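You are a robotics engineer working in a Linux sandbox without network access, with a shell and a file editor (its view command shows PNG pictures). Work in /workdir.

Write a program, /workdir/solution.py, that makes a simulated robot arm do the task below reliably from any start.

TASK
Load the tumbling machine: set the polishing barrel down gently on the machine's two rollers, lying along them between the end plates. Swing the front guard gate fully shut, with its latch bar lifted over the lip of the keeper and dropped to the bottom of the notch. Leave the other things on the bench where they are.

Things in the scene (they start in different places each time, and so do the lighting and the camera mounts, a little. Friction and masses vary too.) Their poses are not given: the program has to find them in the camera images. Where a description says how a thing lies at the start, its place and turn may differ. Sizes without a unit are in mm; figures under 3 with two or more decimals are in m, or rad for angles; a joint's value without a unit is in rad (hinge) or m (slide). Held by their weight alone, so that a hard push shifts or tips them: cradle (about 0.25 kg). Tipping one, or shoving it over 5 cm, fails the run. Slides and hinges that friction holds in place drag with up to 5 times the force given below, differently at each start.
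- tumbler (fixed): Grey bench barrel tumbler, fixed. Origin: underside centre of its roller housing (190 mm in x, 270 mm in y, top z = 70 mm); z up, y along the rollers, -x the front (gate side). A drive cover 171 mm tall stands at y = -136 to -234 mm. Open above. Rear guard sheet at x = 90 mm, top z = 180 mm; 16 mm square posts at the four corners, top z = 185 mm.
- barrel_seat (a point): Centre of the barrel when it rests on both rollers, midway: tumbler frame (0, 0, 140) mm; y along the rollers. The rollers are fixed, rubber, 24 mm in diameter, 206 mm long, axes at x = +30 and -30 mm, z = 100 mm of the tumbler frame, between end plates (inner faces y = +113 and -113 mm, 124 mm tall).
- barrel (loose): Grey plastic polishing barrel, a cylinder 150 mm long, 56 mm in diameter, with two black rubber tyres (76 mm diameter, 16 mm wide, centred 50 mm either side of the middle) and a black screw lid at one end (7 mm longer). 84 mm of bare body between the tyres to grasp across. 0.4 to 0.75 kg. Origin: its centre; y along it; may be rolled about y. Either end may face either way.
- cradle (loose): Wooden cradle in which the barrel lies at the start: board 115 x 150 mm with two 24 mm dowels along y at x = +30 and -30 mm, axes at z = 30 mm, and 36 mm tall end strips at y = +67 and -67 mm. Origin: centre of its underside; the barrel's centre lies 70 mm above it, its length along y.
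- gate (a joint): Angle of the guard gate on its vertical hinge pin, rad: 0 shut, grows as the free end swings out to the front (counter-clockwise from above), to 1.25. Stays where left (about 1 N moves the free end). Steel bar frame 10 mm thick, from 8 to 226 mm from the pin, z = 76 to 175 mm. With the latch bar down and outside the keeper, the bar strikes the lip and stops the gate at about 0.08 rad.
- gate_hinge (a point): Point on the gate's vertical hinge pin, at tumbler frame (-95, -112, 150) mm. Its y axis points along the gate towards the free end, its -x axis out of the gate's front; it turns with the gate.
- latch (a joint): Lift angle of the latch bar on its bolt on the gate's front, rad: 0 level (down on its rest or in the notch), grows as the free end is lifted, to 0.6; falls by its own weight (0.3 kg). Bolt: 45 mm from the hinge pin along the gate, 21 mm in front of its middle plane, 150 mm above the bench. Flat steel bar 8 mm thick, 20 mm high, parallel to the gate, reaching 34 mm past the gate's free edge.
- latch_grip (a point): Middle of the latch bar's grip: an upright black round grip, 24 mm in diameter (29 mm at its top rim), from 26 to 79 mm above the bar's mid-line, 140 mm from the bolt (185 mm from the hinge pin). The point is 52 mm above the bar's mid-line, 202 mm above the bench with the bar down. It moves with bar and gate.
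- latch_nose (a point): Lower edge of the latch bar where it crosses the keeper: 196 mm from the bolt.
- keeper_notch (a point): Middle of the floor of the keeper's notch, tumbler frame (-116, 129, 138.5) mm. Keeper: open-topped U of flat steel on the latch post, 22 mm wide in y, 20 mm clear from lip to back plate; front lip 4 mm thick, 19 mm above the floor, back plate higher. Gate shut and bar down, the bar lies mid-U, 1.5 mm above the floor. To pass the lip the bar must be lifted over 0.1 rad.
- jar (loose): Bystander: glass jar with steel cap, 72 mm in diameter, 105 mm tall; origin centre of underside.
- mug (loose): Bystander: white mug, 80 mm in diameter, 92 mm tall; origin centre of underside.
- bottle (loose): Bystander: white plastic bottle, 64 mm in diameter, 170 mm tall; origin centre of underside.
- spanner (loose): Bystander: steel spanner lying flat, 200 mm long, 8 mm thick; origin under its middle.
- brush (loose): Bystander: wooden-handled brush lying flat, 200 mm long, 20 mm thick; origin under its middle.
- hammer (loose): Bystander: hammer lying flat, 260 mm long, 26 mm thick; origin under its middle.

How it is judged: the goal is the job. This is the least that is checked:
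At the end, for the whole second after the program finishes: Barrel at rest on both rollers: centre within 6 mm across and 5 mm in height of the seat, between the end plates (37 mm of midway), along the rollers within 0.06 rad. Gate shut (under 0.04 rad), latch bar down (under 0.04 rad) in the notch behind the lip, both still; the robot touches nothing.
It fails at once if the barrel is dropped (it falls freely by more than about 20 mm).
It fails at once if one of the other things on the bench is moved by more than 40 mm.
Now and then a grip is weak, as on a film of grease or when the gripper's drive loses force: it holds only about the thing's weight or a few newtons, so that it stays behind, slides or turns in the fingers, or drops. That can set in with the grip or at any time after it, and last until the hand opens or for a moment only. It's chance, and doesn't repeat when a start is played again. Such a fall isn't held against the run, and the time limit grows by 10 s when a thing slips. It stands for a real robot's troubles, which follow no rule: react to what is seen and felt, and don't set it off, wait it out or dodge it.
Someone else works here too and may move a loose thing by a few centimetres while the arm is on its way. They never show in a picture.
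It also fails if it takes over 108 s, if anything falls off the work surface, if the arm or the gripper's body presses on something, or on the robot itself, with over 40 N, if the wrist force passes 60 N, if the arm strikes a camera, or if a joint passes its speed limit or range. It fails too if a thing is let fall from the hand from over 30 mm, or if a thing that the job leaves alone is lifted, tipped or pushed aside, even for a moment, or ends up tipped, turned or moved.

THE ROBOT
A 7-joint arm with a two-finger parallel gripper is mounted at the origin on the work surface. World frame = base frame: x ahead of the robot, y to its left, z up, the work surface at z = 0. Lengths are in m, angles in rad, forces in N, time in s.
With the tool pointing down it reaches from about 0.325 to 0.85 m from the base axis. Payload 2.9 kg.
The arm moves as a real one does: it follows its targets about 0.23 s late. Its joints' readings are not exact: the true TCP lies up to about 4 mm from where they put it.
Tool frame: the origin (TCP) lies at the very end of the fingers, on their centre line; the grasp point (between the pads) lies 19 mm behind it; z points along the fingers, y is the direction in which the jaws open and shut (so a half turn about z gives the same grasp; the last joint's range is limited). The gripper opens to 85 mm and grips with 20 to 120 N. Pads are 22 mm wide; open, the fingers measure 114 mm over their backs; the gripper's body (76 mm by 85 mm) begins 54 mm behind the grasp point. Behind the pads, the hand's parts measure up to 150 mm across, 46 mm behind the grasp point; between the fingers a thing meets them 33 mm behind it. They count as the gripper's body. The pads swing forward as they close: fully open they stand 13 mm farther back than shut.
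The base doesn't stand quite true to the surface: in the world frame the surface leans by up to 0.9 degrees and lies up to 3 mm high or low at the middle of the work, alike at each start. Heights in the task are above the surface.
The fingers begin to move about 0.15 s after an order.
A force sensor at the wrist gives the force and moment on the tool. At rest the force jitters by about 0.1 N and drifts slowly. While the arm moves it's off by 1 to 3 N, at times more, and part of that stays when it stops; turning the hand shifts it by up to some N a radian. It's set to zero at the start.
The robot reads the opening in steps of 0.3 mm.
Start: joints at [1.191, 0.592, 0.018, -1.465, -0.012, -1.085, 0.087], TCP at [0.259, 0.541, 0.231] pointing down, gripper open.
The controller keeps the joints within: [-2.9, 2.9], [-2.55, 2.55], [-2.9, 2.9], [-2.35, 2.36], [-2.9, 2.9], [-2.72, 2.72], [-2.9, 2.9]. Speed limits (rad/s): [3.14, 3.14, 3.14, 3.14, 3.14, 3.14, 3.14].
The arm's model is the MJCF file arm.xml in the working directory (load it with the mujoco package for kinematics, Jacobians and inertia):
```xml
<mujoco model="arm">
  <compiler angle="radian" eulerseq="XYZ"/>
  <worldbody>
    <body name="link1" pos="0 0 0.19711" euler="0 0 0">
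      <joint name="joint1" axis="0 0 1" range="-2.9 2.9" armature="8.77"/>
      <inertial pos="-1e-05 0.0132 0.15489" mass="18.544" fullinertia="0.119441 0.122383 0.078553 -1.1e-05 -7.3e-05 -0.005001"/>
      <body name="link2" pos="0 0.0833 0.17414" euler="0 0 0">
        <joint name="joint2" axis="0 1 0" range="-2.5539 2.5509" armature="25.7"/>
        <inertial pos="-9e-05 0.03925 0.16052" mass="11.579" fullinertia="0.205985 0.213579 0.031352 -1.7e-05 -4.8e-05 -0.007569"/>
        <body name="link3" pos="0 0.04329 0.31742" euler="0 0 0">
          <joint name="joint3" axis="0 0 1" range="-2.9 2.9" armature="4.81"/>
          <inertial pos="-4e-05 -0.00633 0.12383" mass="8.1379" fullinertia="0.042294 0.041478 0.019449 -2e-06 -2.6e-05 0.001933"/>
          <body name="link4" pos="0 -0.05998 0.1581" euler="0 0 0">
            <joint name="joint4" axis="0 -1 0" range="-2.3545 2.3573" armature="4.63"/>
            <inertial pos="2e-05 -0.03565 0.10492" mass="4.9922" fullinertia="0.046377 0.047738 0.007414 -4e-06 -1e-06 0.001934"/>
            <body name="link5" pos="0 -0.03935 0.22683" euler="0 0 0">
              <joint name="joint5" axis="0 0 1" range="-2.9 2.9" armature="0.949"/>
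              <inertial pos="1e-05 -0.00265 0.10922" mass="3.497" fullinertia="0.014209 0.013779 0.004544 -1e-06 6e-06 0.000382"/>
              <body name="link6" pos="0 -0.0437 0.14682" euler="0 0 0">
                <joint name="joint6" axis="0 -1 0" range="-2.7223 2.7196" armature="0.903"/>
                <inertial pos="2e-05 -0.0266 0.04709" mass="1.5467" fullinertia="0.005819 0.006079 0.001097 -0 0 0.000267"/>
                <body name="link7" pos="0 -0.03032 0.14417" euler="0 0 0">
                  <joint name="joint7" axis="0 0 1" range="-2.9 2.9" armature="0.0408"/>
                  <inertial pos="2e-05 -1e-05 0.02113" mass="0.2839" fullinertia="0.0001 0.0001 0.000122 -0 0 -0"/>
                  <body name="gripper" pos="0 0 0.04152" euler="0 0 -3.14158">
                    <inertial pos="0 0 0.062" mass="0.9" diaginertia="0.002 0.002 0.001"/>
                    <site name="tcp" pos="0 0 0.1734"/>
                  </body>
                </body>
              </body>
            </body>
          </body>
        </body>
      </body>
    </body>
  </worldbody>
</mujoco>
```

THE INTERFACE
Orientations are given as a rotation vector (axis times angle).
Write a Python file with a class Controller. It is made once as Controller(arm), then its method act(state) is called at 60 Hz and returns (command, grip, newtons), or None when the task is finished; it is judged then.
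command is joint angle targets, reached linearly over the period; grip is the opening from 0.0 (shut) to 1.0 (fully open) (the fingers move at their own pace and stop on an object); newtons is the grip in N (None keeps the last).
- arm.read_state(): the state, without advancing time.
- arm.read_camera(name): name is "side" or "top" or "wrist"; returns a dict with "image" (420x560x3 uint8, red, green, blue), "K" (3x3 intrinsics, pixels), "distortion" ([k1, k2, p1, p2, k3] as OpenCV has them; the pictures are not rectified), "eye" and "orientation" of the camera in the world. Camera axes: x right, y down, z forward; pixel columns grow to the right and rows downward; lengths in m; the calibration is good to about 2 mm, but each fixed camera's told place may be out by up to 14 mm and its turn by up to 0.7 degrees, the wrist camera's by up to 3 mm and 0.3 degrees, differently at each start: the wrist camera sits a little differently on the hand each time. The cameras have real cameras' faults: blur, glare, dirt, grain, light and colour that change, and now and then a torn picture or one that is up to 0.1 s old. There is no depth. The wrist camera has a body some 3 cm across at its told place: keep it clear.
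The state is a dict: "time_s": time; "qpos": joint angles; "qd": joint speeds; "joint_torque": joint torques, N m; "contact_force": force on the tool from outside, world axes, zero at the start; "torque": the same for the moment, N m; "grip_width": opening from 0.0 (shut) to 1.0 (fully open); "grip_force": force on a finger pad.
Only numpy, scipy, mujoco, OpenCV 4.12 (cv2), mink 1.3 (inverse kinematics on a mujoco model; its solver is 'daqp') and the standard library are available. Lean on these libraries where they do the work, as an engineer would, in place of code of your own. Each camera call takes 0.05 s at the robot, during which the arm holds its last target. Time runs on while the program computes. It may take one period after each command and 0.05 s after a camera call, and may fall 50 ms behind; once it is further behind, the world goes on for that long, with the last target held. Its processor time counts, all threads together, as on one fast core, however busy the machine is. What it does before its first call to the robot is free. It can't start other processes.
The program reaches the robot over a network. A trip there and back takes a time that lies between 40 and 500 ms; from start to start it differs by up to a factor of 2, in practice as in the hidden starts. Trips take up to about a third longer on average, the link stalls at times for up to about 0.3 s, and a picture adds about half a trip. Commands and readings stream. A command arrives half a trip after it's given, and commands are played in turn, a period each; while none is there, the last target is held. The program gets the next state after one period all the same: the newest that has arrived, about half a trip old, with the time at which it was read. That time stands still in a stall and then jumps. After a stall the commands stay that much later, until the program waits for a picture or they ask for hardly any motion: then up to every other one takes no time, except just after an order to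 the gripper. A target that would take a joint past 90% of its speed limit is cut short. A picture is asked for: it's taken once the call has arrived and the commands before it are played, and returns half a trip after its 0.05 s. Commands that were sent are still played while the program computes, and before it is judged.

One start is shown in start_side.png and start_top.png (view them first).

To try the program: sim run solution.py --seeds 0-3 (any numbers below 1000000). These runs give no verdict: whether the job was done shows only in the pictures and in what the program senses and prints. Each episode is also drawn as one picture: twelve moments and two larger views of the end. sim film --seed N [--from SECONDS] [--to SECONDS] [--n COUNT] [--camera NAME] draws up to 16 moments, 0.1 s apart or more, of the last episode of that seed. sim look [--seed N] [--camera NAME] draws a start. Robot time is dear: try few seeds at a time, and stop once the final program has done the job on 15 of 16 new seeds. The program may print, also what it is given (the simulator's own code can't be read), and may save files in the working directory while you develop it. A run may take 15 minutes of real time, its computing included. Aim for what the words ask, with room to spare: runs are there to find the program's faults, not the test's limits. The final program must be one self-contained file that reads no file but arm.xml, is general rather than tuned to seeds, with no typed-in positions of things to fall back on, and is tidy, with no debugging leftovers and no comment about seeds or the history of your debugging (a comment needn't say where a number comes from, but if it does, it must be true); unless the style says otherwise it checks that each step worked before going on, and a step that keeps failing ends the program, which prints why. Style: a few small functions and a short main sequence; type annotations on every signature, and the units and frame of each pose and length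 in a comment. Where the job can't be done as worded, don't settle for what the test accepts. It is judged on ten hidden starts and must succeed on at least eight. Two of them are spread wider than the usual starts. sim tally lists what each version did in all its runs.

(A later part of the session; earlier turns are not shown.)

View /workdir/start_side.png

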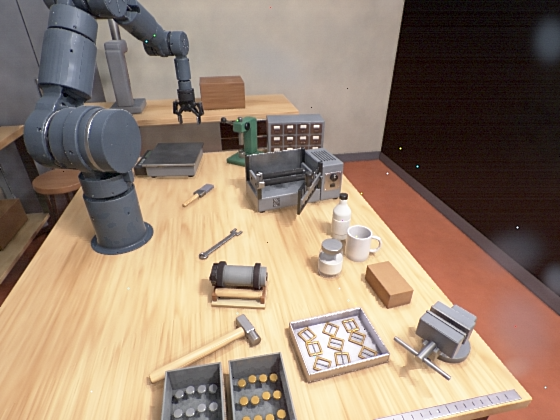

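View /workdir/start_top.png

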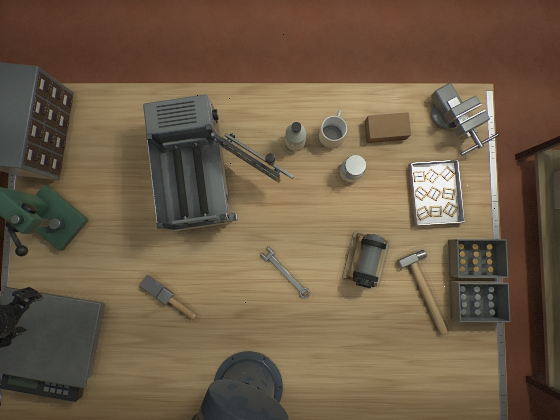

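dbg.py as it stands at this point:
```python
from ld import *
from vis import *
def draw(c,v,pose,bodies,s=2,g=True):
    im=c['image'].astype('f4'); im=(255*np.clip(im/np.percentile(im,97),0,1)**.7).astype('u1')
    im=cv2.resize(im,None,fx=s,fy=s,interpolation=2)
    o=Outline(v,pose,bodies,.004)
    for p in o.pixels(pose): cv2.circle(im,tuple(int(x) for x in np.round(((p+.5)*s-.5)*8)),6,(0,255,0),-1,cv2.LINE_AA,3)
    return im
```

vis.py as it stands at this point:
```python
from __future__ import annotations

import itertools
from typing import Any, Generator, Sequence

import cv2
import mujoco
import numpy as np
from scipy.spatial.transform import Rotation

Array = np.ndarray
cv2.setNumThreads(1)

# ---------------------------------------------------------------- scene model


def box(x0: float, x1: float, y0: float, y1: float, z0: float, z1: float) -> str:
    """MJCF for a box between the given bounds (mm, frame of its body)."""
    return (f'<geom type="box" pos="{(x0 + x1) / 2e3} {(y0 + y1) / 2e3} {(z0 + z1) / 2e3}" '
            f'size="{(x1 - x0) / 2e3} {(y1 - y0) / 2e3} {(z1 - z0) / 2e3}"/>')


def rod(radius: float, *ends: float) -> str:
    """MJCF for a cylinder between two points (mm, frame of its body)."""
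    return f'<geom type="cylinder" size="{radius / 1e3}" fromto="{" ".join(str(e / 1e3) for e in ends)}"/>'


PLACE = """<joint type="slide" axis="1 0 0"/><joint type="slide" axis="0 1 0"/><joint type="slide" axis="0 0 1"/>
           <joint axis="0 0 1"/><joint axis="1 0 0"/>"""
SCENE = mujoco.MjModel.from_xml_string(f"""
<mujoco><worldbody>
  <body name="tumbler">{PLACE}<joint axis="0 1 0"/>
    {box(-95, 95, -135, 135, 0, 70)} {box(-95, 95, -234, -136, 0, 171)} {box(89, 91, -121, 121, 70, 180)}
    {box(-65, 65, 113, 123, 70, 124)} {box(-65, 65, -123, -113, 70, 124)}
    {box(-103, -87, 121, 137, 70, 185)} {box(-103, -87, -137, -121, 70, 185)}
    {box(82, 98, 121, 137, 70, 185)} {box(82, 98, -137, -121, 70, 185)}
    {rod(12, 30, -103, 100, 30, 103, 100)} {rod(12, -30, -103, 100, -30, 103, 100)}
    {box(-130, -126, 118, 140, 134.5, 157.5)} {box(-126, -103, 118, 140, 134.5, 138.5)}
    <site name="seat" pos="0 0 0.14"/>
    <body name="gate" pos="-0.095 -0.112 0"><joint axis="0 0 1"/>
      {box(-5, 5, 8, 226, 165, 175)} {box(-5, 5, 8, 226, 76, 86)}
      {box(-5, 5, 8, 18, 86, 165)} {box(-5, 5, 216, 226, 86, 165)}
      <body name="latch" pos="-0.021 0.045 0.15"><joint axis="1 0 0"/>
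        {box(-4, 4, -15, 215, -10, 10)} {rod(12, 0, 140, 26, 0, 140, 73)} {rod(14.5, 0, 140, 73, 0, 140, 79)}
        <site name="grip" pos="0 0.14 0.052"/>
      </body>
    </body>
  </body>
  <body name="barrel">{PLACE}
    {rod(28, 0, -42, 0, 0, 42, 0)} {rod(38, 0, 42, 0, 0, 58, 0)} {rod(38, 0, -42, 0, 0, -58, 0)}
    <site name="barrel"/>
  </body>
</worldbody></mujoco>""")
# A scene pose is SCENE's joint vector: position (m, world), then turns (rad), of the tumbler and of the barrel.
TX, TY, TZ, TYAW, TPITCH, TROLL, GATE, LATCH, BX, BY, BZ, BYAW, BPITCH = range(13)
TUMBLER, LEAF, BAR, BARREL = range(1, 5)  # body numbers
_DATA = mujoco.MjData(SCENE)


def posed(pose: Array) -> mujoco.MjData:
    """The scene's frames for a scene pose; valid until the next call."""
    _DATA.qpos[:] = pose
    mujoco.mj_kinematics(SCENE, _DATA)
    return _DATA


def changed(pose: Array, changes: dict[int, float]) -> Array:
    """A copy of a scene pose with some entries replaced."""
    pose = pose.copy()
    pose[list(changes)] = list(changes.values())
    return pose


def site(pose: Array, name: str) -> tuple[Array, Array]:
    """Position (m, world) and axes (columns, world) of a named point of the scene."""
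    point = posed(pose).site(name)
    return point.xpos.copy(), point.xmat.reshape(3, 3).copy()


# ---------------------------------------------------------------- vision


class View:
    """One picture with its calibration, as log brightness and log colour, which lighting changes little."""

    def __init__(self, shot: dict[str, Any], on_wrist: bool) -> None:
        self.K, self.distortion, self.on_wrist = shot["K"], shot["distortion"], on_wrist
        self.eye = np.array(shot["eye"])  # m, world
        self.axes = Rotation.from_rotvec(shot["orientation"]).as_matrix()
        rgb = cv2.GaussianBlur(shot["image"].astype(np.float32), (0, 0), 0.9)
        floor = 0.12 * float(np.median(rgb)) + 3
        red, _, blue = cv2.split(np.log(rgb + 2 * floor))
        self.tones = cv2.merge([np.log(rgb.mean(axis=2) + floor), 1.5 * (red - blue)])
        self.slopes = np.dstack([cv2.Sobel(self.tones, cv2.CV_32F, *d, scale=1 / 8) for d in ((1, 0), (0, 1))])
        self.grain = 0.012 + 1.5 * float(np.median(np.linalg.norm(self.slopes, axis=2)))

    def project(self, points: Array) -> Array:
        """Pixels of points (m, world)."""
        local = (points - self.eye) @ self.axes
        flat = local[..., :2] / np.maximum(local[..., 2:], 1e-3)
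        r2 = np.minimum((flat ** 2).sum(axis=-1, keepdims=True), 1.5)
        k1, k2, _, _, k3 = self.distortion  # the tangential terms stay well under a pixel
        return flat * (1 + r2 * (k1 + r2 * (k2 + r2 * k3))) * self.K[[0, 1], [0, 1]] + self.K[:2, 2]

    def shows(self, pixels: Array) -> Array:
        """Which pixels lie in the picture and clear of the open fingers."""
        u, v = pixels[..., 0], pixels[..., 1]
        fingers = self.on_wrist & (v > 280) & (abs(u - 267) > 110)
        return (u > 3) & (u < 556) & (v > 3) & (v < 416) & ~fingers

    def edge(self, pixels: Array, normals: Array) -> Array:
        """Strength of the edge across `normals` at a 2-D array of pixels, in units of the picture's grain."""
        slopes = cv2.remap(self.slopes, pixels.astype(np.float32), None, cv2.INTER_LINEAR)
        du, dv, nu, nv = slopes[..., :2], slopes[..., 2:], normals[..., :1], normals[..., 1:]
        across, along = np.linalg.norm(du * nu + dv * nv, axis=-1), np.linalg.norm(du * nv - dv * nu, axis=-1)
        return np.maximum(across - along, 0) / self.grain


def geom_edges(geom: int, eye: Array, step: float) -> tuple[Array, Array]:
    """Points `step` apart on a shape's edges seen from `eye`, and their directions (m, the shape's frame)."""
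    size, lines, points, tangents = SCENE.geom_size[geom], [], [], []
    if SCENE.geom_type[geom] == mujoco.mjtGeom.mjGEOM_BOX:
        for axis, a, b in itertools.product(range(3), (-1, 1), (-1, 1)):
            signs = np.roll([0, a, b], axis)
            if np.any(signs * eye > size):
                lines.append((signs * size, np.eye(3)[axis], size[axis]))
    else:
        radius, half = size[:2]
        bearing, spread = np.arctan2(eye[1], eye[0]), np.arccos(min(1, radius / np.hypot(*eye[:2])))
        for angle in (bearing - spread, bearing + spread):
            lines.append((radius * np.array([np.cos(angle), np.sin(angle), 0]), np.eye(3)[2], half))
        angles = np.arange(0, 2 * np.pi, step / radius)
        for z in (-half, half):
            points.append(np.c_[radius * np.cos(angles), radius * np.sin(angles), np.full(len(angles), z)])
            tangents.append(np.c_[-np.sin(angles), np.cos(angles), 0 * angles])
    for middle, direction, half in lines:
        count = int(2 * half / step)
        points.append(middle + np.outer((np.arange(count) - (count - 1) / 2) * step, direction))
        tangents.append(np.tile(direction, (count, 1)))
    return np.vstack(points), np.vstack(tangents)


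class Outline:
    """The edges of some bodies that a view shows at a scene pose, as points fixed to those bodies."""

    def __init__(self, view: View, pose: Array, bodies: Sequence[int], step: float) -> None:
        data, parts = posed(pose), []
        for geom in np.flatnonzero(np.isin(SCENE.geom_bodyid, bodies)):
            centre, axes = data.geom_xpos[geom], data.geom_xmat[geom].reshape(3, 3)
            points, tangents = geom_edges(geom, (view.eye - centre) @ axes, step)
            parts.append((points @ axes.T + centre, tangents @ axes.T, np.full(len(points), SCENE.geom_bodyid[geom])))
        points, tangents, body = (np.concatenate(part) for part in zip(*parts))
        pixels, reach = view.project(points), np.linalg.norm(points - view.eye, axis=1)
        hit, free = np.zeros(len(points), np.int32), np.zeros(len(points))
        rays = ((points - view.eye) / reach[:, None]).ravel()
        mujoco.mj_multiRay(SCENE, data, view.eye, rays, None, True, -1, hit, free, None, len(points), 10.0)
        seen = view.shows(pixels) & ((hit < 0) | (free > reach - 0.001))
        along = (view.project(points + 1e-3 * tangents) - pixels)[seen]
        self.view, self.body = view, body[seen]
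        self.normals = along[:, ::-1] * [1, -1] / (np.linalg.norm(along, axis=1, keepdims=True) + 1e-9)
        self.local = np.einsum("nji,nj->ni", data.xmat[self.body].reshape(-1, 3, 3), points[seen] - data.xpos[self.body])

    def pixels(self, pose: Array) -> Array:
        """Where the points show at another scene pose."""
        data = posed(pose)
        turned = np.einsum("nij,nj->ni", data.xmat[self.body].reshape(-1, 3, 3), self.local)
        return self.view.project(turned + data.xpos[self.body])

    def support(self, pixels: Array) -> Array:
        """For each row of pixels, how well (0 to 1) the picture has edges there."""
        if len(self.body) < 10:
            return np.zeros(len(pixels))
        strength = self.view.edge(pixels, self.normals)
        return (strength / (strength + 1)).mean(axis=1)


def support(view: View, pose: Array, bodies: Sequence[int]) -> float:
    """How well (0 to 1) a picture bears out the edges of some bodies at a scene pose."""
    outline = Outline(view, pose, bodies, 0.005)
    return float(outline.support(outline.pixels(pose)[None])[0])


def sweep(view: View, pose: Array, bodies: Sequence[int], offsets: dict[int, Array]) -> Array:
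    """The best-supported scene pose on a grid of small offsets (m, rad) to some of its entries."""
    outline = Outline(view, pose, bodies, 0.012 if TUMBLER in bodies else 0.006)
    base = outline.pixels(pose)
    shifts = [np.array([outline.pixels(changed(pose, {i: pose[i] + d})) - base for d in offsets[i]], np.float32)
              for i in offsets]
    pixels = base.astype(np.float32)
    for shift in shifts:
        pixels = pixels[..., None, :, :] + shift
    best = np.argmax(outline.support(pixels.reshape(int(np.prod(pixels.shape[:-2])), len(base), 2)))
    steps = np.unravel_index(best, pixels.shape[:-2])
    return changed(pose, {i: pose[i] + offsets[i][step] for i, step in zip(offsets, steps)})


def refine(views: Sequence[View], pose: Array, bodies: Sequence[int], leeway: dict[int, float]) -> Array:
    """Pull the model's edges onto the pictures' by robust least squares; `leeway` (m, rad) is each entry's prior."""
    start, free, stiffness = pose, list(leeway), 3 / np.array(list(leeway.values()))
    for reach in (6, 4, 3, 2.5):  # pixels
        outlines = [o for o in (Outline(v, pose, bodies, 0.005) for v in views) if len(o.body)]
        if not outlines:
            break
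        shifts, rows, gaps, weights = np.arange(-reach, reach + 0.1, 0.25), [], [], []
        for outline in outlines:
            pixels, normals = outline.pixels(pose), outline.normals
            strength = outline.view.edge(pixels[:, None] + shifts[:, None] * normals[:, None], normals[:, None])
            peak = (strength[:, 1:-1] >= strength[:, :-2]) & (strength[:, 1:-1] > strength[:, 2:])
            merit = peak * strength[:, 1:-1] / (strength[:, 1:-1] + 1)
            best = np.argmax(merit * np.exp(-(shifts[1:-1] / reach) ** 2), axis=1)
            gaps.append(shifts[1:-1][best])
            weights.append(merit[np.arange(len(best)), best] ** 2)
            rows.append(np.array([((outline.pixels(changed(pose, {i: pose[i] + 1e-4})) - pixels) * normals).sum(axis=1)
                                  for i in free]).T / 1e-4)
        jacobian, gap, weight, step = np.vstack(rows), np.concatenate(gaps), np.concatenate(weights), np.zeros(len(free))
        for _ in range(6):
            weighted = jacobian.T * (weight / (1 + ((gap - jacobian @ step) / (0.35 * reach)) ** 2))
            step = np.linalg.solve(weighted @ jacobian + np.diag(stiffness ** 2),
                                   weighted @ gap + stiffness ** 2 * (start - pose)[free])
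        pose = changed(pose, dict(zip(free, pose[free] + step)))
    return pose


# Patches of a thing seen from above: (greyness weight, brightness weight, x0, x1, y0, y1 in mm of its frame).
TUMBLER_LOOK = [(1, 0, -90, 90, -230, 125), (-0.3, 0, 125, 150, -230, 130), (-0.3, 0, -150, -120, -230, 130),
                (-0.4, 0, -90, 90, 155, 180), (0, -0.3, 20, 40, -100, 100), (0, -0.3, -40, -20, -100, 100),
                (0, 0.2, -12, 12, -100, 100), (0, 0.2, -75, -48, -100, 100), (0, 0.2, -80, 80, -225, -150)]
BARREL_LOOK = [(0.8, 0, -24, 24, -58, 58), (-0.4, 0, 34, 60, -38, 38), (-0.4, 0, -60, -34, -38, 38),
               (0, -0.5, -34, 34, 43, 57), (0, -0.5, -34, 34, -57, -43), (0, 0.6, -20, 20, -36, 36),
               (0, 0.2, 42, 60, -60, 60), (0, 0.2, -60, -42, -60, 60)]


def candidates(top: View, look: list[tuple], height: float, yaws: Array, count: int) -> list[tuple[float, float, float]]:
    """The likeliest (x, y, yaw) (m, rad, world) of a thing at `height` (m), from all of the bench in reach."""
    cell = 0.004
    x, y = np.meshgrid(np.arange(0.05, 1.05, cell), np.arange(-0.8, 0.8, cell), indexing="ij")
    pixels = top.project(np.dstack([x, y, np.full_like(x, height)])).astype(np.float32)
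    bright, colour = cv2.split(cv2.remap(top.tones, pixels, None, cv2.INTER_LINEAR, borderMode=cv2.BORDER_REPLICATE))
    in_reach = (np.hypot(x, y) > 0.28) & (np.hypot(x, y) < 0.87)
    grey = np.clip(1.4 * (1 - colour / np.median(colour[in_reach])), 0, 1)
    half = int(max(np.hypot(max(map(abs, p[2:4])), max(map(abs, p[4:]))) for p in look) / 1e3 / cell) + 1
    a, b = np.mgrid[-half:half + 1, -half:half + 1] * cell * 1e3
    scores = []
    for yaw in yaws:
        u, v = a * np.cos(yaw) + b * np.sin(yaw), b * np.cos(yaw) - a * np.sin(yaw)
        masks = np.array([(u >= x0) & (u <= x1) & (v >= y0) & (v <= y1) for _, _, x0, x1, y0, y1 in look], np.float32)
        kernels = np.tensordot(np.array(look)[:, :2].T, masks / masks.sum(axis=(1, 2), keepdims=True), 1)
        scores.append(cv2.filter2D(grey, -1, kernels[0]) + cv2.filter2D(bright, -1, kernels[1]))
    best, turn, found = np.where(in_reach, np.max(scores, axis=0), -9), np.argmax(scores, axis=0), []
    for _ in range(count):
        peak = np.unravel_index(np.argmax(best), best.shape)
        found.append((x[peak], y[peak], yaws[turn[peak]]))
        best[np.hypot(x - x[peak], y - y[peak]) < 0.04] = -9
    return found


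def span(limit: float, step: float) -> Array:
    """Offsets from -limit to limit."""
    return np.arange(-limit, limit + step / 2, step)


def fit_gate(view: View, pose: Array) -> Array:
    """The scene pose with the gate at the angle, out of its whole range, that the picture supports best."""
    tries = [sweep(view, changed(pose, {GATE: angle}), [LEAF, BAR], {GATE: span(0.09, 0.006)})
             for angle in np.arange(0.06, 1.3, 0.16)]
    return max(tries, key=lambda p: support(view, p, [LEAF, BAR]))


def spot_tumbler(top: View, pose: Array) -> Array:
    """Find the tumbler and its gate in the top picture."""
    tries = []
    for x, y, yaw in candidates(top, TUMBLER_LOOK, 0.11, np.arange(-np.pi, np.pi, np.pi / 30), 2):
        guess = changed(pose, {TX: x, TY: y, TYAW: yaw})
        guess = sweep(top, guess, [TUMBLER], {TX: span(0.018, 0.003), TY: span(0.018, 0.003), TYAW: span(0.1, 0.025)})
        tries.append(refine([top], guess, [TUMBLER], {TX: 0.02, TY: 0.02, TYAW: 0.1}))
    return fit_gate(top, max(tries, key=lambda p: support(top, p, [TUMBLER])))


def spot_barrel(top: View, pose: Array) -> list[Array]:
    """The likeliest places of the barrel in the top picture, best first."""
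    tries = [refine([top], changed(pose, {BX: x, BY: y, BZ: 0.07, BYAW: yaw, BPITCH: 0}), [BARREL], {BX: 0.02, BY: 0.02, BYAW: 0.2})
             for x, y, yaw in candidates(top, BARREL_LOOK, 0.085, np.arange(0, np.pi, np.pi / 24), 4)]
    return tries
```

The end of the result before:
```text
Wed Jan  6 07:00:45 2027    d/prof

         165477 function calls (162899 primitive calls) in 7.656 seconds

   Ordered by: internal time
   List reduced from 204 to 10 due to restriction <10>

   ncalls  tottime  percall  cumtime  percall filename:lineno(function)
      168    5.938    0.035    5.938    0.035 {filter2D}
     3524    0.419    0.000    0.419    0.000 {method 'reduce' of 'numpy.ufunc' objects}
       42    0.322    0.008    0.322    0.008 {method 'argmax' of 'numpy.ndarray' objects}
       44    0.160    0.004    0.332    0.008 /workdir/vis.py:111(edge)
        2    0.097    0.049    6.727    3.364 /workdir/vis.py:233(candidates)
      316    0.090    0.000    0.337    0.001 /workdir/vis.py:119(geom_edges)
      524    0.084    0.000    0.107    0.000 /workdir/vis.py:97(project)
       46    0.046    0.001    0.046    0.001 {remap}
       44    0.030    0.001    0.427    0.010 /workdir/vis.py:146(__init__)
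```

```bash
cd /workdir; cat > t3.py <<'E'
from dbg import *
import time
PP=np.load('d/pp.npy');O=[];Q=[]
LW={TX:.02,TY:.02,TZ:.01,TYAW:.1,TPITCH:.01,TROLL:.01,GATE:.1}
for d,p in zip(D,PP):
    V=[View(d[0][k],True) for k in (2,3,4)]
    t=time.time();p0=p
    p=sweep(V[0],p,[1],{TX:span(.03,.003),TY:span(.03,.003),TYAW:span(.03,.015)})
    p=sweep(V[0],p,[2,3],{GATE:span(.15,.006)})
    p=refine(V[:1],p,[1,2,3],LW); print('t',time.time()-t,(p-p0)[:7])
    for v in V:
        q=refine([v],p,[1,2,3],LW); print('  ',q[:7],round(support(v,q,[1]),2),round(support(v,q,[2,3]),2))
    p=refine(V,p,[1,2,3],LW);print('  *',p[:7]);Q.append(p)
    O.append([draw(d[0][k+2],V[k],p,[1,2,3]) for k in range(3)])
mont([O[2][1],O[0][2],O[3][1],O[1][0]],2,'d/m.png');np.save('d/q.npy',Q)
E
python t3.py
```

View /workdir/d/m.png

```text
t 0.5549843311309814 [-0.0107 -0.0017 -0.0027  0.0126  0.0015 -0.0029 -0.0124]
   [ 0.6119  0.1672 -0.0029  1.3559  0.0016 -0.0047  0.8842] 0.55 0.66
   [ 0.6114  0.1678 -0.002   1.3572  0.0048 -0.0079  0.8832] 0.55 0.64
   [ 0.6111  0.1653 -0.0033  1.3585  0.0036 -0.0042  0.8888] 0.61 0.65
  * [ 0.6121  0.1673 -0.0019  1.3609  0.0001 -0.0084  0.8825]
t 0.4522061347961426 [ 0.013  -0.0137 -0.0042 -0.0011 -0.0044  0.0022  0.0096]
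   [ 0.6028  0.2086 -0.0043  1.7663 -0.0069  0.0023  0.6203] 0.52 0.61
   [ 0.602   0.2101 -0.0036  1.7661 -0.0014 -0.0032  0.6207] 0.56 0.64
   [ 0.6009  0.2076 -0.0041  1.7692 -0.0024 -0.0024  0.6215] 0.53 0.67
  * [ 0.6022  0.2094 -0.0036  1.7666 -0.0086 -0.0033  0.6243]
t 0.35555410385131836 [-0.0128 -0.0049 -0.0051 -0.002   0.0036  0.0023 -0.0036]
   [ 0.5811  0.1661 -0.0058  1.3858  0.0089  0.0042  0.6722] 0.52 0.62
   [ 0.58    0.1671 -0.006   1.3884  0.0125 -0.0008  0.6766] 0.54 0.63
   [ 0.5835  0.165  -0.0048  1.3899  0.0021  0.0028  0.6699] 0.54 0.66
  * [ 0.5809  0.1666 -0.0071  1.3885  0.0102  0.0006  0.6766]
t 0.308880090713501 [-0.0013 -0.0003 -0.0061  0.0051 -0.0018 -0.0028  0.0072]
   [ 0.6117  0.1597 -0.0063  1.6887 -0.0036 -0.0048  0.5897] 0.56 0.66
   [ 0.611   0.1607 -0.0062  1.6812  0.0019 -0.0094  0.596 ] 0.56 0.7
   [ 0.6096  0.1574 -0.0065  1.6878  0.0024 -0.0058  0.5939] 0.58 0.65
  * [ 0.6112  0.1601 -0.0058  1.6915 -0.006  -0.0111  0.5903]
t 0.30158519744873047 [-0.0131 -0.0063 -0.0045  0.0089 -0.0017  0.0016  0.008 ]
   [ 0.6329  0.1651 -0.0059  1.6906 -0.002   0.0003  0.4608] 0.56 0.71
   [ 0.6316  0.1661 -0.0058  1.6891  0.002  -0.0037  0.4657] 0.54 0.68
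   [ 0.6343  0.1665 -0.0045  1.6914 -0.0013 -0.0022  0.4587] 0.56 0.68
  * [ 0.6333  0.1661 -0.0055  1.6893  0.0023 -0.0033  0.4602]
t 0.4809424877166748 [ 0.0002  0.0081 -0.0027  0.0098 -0.0079 -0.001  -0.0092]
   [ 0.5992  0.1809 -0.0029  1.6544 -0.0118 -0.0029  0.6444] 0.56 0.68
   [ 0.5977  0.183  -0.0022  1.6553 -0.0012 -0.0125  0.6474] 0.62 0.68
   [ 0.5991  0.1801 -0.0016  1.659  -0.0085 -0.001   0.6414] 0.59 0.73
  * [ 0.5986  0.1809 -0.0023  1.6591 -0.008  -0.0027  0.6428]
t 0.29157090187072754 [ 0.0157 -0.0018 -0.0052  0.0017 -0.0045 -0.0008  0.0008]
   [ 0.635   0.1567 -0.0053  1.4113 -0.0082 -0.0015  0.5299] 0.6 0.71
   [ 0.6334  0.1591 -0.0039  1.4164  0.0041 -0.0102  0.5258] 0.58 0.67
   [ 0.6375  0.1556 -0.0039  1.4177 -0.0082  0.0016  0.523 ] 0.63 0.7
  * [ 0.636   0.1574 -0.006   1.4165 -0.013  -0.0086  0.5315]
```

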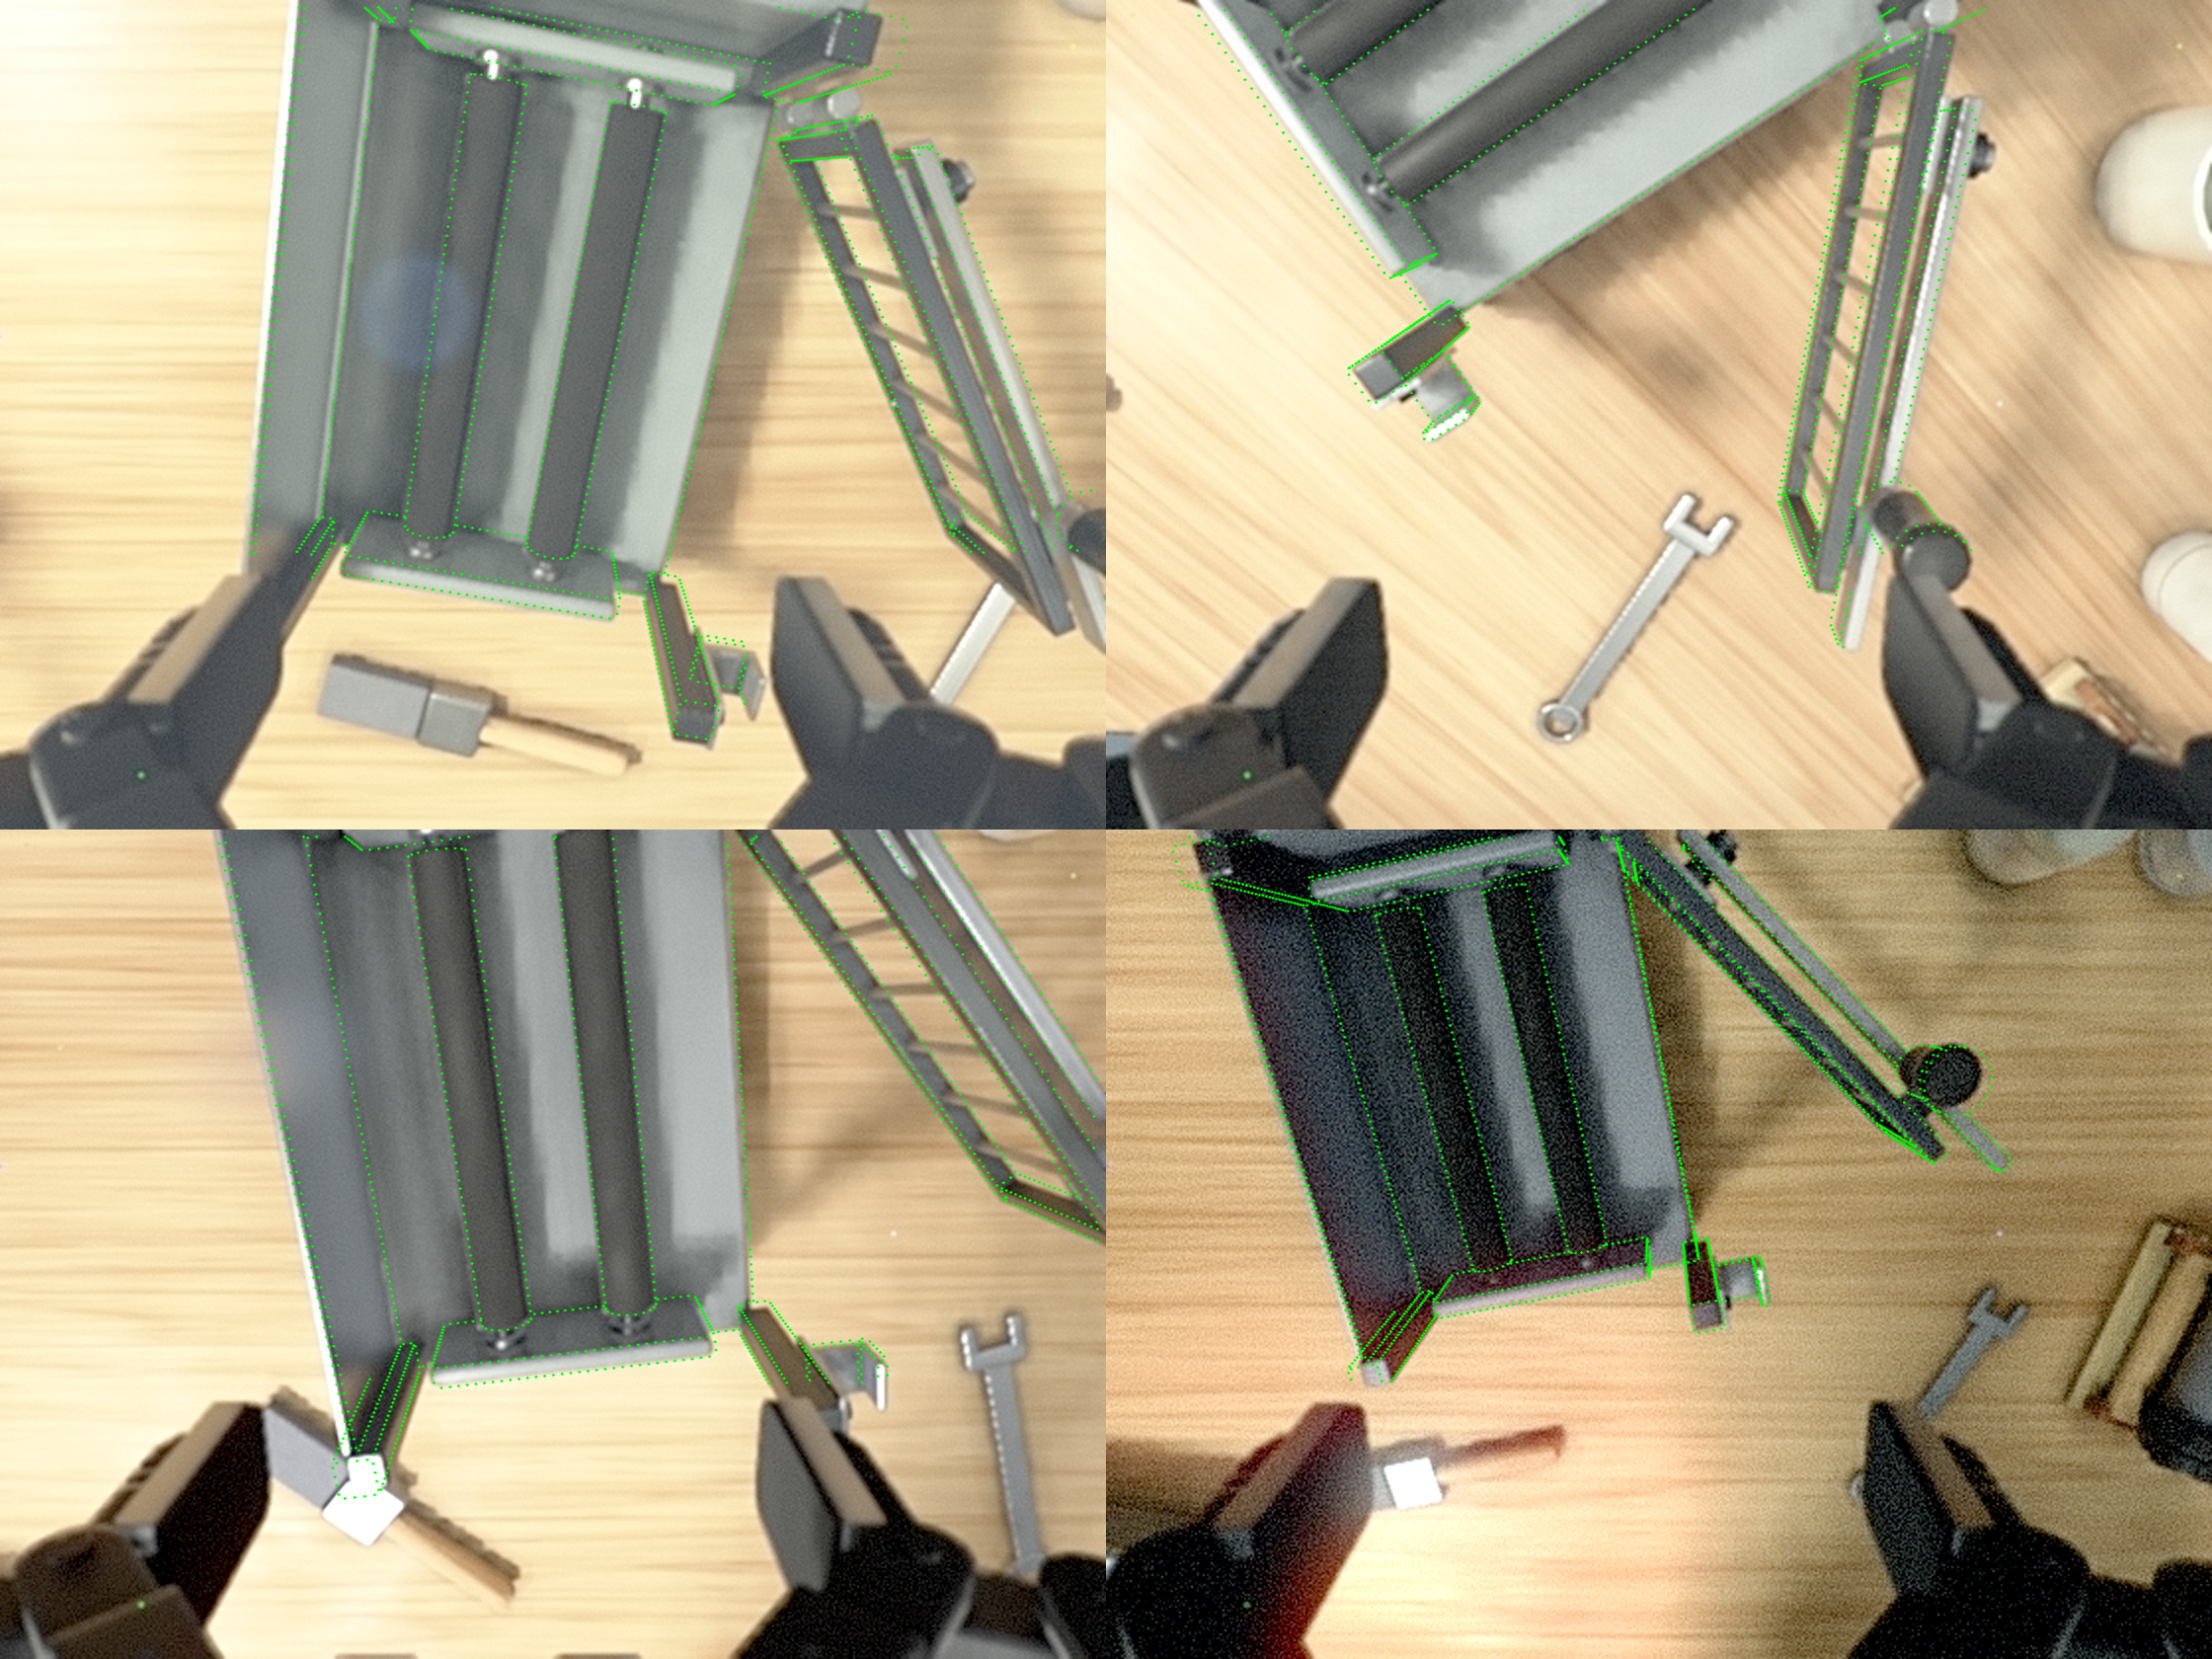

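```bash
cd /workdir; sed -i 's/{box(82, 98, 121, 137, 70, 185)} {box(82, 98, -137, -121, 70, 185)}/{box(77, 93, 121, 137, 70, 185)} {box(77, 93, -137, -121, 70, 185)}/; s/{box(-103, -87, -137, -121, 70, 185)}/{box(-97, -81, -137, -121, 70, 185)}/' vis.py; cat > t4.py <<'E'
from dbg import *
import vis
Q=np.load('d/q.npy')
LW={TX:.02,TY:.02,TZ:.01,TYAW:.1,TPITCH:.01,TROLL:.01,GATE:.1}
VP=[[View(d[0][k],True),p] for d,p in zip(D,Q) for k in (2,3,4)]
M=SCENE
def B(g): return np.stack([M.geom_pos[g]-M.geom_size[g],M.geom_pos[g]+M.geom_size[g]],1).ravel()*1e3
def setB(g,b): b=b.reshape(3,2)/1e3; M.geom_pos[g]=b.mean(1); M.geom_size[g]=(b[:,1]-b[:,0])/2
def gs(g):
    tot=0;n=0
    for v,p in VP:
        d=posed(p);c,A=d.geom_xpos[g],d.geom_xmat[g].reshape(3,3)
        P,T=geom_edges(g,(v.eye-c)@A,.003);P=P@A.T+c;T=T@A.T
        px=v.project(P);r=np.linalg.norm(P-v.eye,axis=1);h=np.zeros(len(P),'i4');f=np.zeros(len(P))
        mujoco.mj_multiRay(M,d,v.eye,((P-v.eye)/r[:,None]).ravel(),None,True,-1,h,f,None,len(P),10.)
        s=v.shows(px)&((h<0)|(f>r-.001))
        if not s.any(): continue
        a=(v.project(P+1e-3*T)-px)[s];N=a[:,::-1]*[1,-1]/np.linalg.norm(a,axis=1,keepdims=True)
        e=v.edge(px[s][None],N)[0];tot+=(e/(e+3)).sum();n+=len(e)
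    return tot/max(n,1)
M.geom_rbound[:]+=.01
for it in range(3):
    for x in VP: x[1]=refine([x[0]],x[1],[1,2,3],LW)
    print(np.mean([support(v,p,[1,2,3]) for v,p in VP]))
    for g in range(M.ngeom):
        if M.geom_type[g]!=6: continue
        b=B(g);b0=b.copy()
        for f in range(6):
            if f==4 and M.geom_bodyid[g]==1 and b[4]<71: continue
            ds=np.arange(-3,3.1,1) if it<2 else np.arange(-1,1.1,.5);S=[]
            for dd in ds:
                c=b.copy();c[f]+=dd
                if np.min(c[1::2]-c[::2])<1: S.append(0);continue
                setB(g,c);S.append(gs(g)-.002*abs(dd))
            b[f]+=ds[np.argmax(S)];setB(g,b)
        print(g,b0,b,round(gs(g),2))
E
OPENBLAS_NUM_THREADS=1 python t4.py
```

```text
0.6167589326277897
0 [ -95.   95. -135.  135.    0.   70.] [ -95.   95. -137.  134.    0.   69.] 0.44
1 [ -95.   95. -234. -136.    0.  171.] [ -94.   95. -235. -136.    0.  172.] 0.41
2 [  89.   91. -121.  121.   70.  180.] [  89.   90. -122.  122.   70.  181.] 0.43
3 [-65.  65. 113. 123.  70. 124.] [-64.  65. 114. 122.  70. 124.] 0.38
4 [ -65.   65. -123. -113.   70.  124.] [ -64.   64. -123. -114.   70.  124.] 0.4
5 [-103.  -87.  121.  137.   70.  185.] [-102.  -88.  123.  136.   70.  184.] 0.48
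6 [ -97.  -81. -137. -121.   70.  185.] [ -94.  -80. -137. -122.   70.  185.] 0.22
7 [ 77.  93. 121. 137.  70. 185.] [ 77.  91. 121. 135.  70. 184.] 0.4
8 [  77.   93. -137. -121.   70.  185.] [  77.   90. -137. -121.   70.  182.] 0.25
11 [-130.  -126.   118.   140.   134.5  157.5] [-130.  -129.   118.   138.   137.5  157.5] 0.39
12 [-126.  -103.   118.   140.   134.5  138.5] [-129.  -105.   119.   140.   136.5  138.5] 0.35
13 [ -5.   5.   8. 226. 165. 175.] [ -4.   4.   8. 226. 167. 174.] 0.5
14 [ -5.   5.   8. 226.  76.  86.] [ -4.   4.   9. 226.  77.  86.] 0.58
15 [ -5.   5.   8.  18.  86. 165.] [ -6.   5.   9.  17.  85. 165.] 0.25
16 [ -5.   5. 216. 226.  86. 165.] [ -2.   5. 216. 225.  85. 165.] 0.54
17 [ -4.   4. -15. 215. -10.  10.] [ -4.   3. -15. 215. -10.   8.] 0.5
0.6679339764324657
0 [ -95.   95. -137.  134.    0.   69.] [ -95.   95. -137.  134.    0.   68.] 0.44
1 [ -94.   95. -235. -136.    0.  172.] [ -95.   93. -235. -136.    0.  172.] 0.42
2 [  89.   90. -122.  122.   70.  181.] [  89.   90. -122.  122.   70.  181.] 0.46
3 [-64.  65. 114. 122.  70. 124.] [-64.  65. 114. 122.  70. 124.] 0.38
4 [ -64.   64. -123. -114.   70.  124.] [ -64.   64. -123. -114.   70.  124.] 0.41
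5 [-102.  -88.  123.  136.   70.  184.] [-102.  -88.  123.  136.   70.  184.] 0.5
6 [ -94.  -80. -137. -122.   70.  185.] [ -93.  -80. -137. -122.   70.  185.] 0.23
7 [ 77.  91. 121. 135.  70. 184.] [ 77.  91. 121. 135.  70. 184.] 0.42
8 [  77.   90. -137. -121.   70.  182.] [  77.   90. -137. -121.   70.  182.] 0.26
11 [-130.  -129.   118.   138.   137.5  157.5] [-130.  -129.   118.   138.   137.5  157.5] 0.4
12 [-129.  -105.   119.   140.   136.5  138.5] [-129.  -106.   118.   141.   137.5  138.5] 0.38
13 [ -4.   4.   8. 226. 167. 174.] [ -4.   4.   8. 226. 167. 174.] 0.5
14 [ -4.   4.   9. 226.  77.  86.] [ -4.   4.  10. 226.  77.  86.] 0.59
15 [ -6.   5.   9.  17.  85. 165.] [ -6.   5.   9.  17.  85. 165.] 0.25
16 [ -2.   5. 216. 225.  85. 165.] [ -3.   5. 217. 225.  85. 165.] 0.56
17 [ -4.   3. -15. 215. -10.   8.] [ -4.   3. -15. 215.  -9.   8.] 0.51
0.6691222956983836
0 [ -95.   95. -137.  134.    0.   68.] [ -94.5   95.  -137.   134.     0.    68. ] 0.44
1 [ -95.   93. -235. -136.    0.  172.] [ -94.5   93.  -235.  -136.5    0.   172. ] 0.37
2 [  89.   90. -122.  122.   70.  181.] [  89.    90.  -122.   121.5   70.   180.5] 0.46
3 [-64.  65. 114. 122.  70. 124.] [-64.   64.5 114.  122.   70.  124. ] 0.39
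4 [ -64.   64. -123. -114.   70.  124.] [ -64.    64.5 -123.  -114.    70.   124. ] 0.41
5 [-102.  -88.  123.  136.   70.  184.] [-102.5  -88.   123.   136.    70.   184. ] 0.5
6 [ -93.  -80. -137. -122.   70.  185.] [ -93.  -80. -137. -122.   70.  185.] 0.24
7 [ 77.  91. 121. 135.  70. 184.] [ 76.5  91.  121.  134.5  70.  184. ] 0.43
8 [  77.   90. -137. -121.   70.  182.] [  76.5   90.  -137.  -120.5   70.   182. ] 0.26
11 [-130.  -129.   118.   138.   137.5  157.5] [-130.  -129.   118.   138.5  137.5  158. ] 0.41
12 [-129.  -106.   118.   141.   137.5  138.5] [-129.  -106.5  118.   141.   137.5  138.5] 0.38
13 [ -4.   4.   8. 226. 167. 174.] [ -4.5   4.    8.  226.  167.  174. ] 0.51
14 [ -4.   4.  10. 226.  77.  86.] [ -4.    4.   10.5 226.   77.5  86. ] 0.59
15 [ -6.   5.   9.  17.  85. 165.] [ -5.5   4.5   8.5  17.   85.  165. ] 0.25
16 [ -3.   5. 217. 225.  85. 165.] [ -3.    5.  217.  224.5  85.  165. ] 0.56
17 [ -4.   3. -15. 215.  -9.   8.] [ -4.   3. -15. 215.  -9.   8.] 0.51
```

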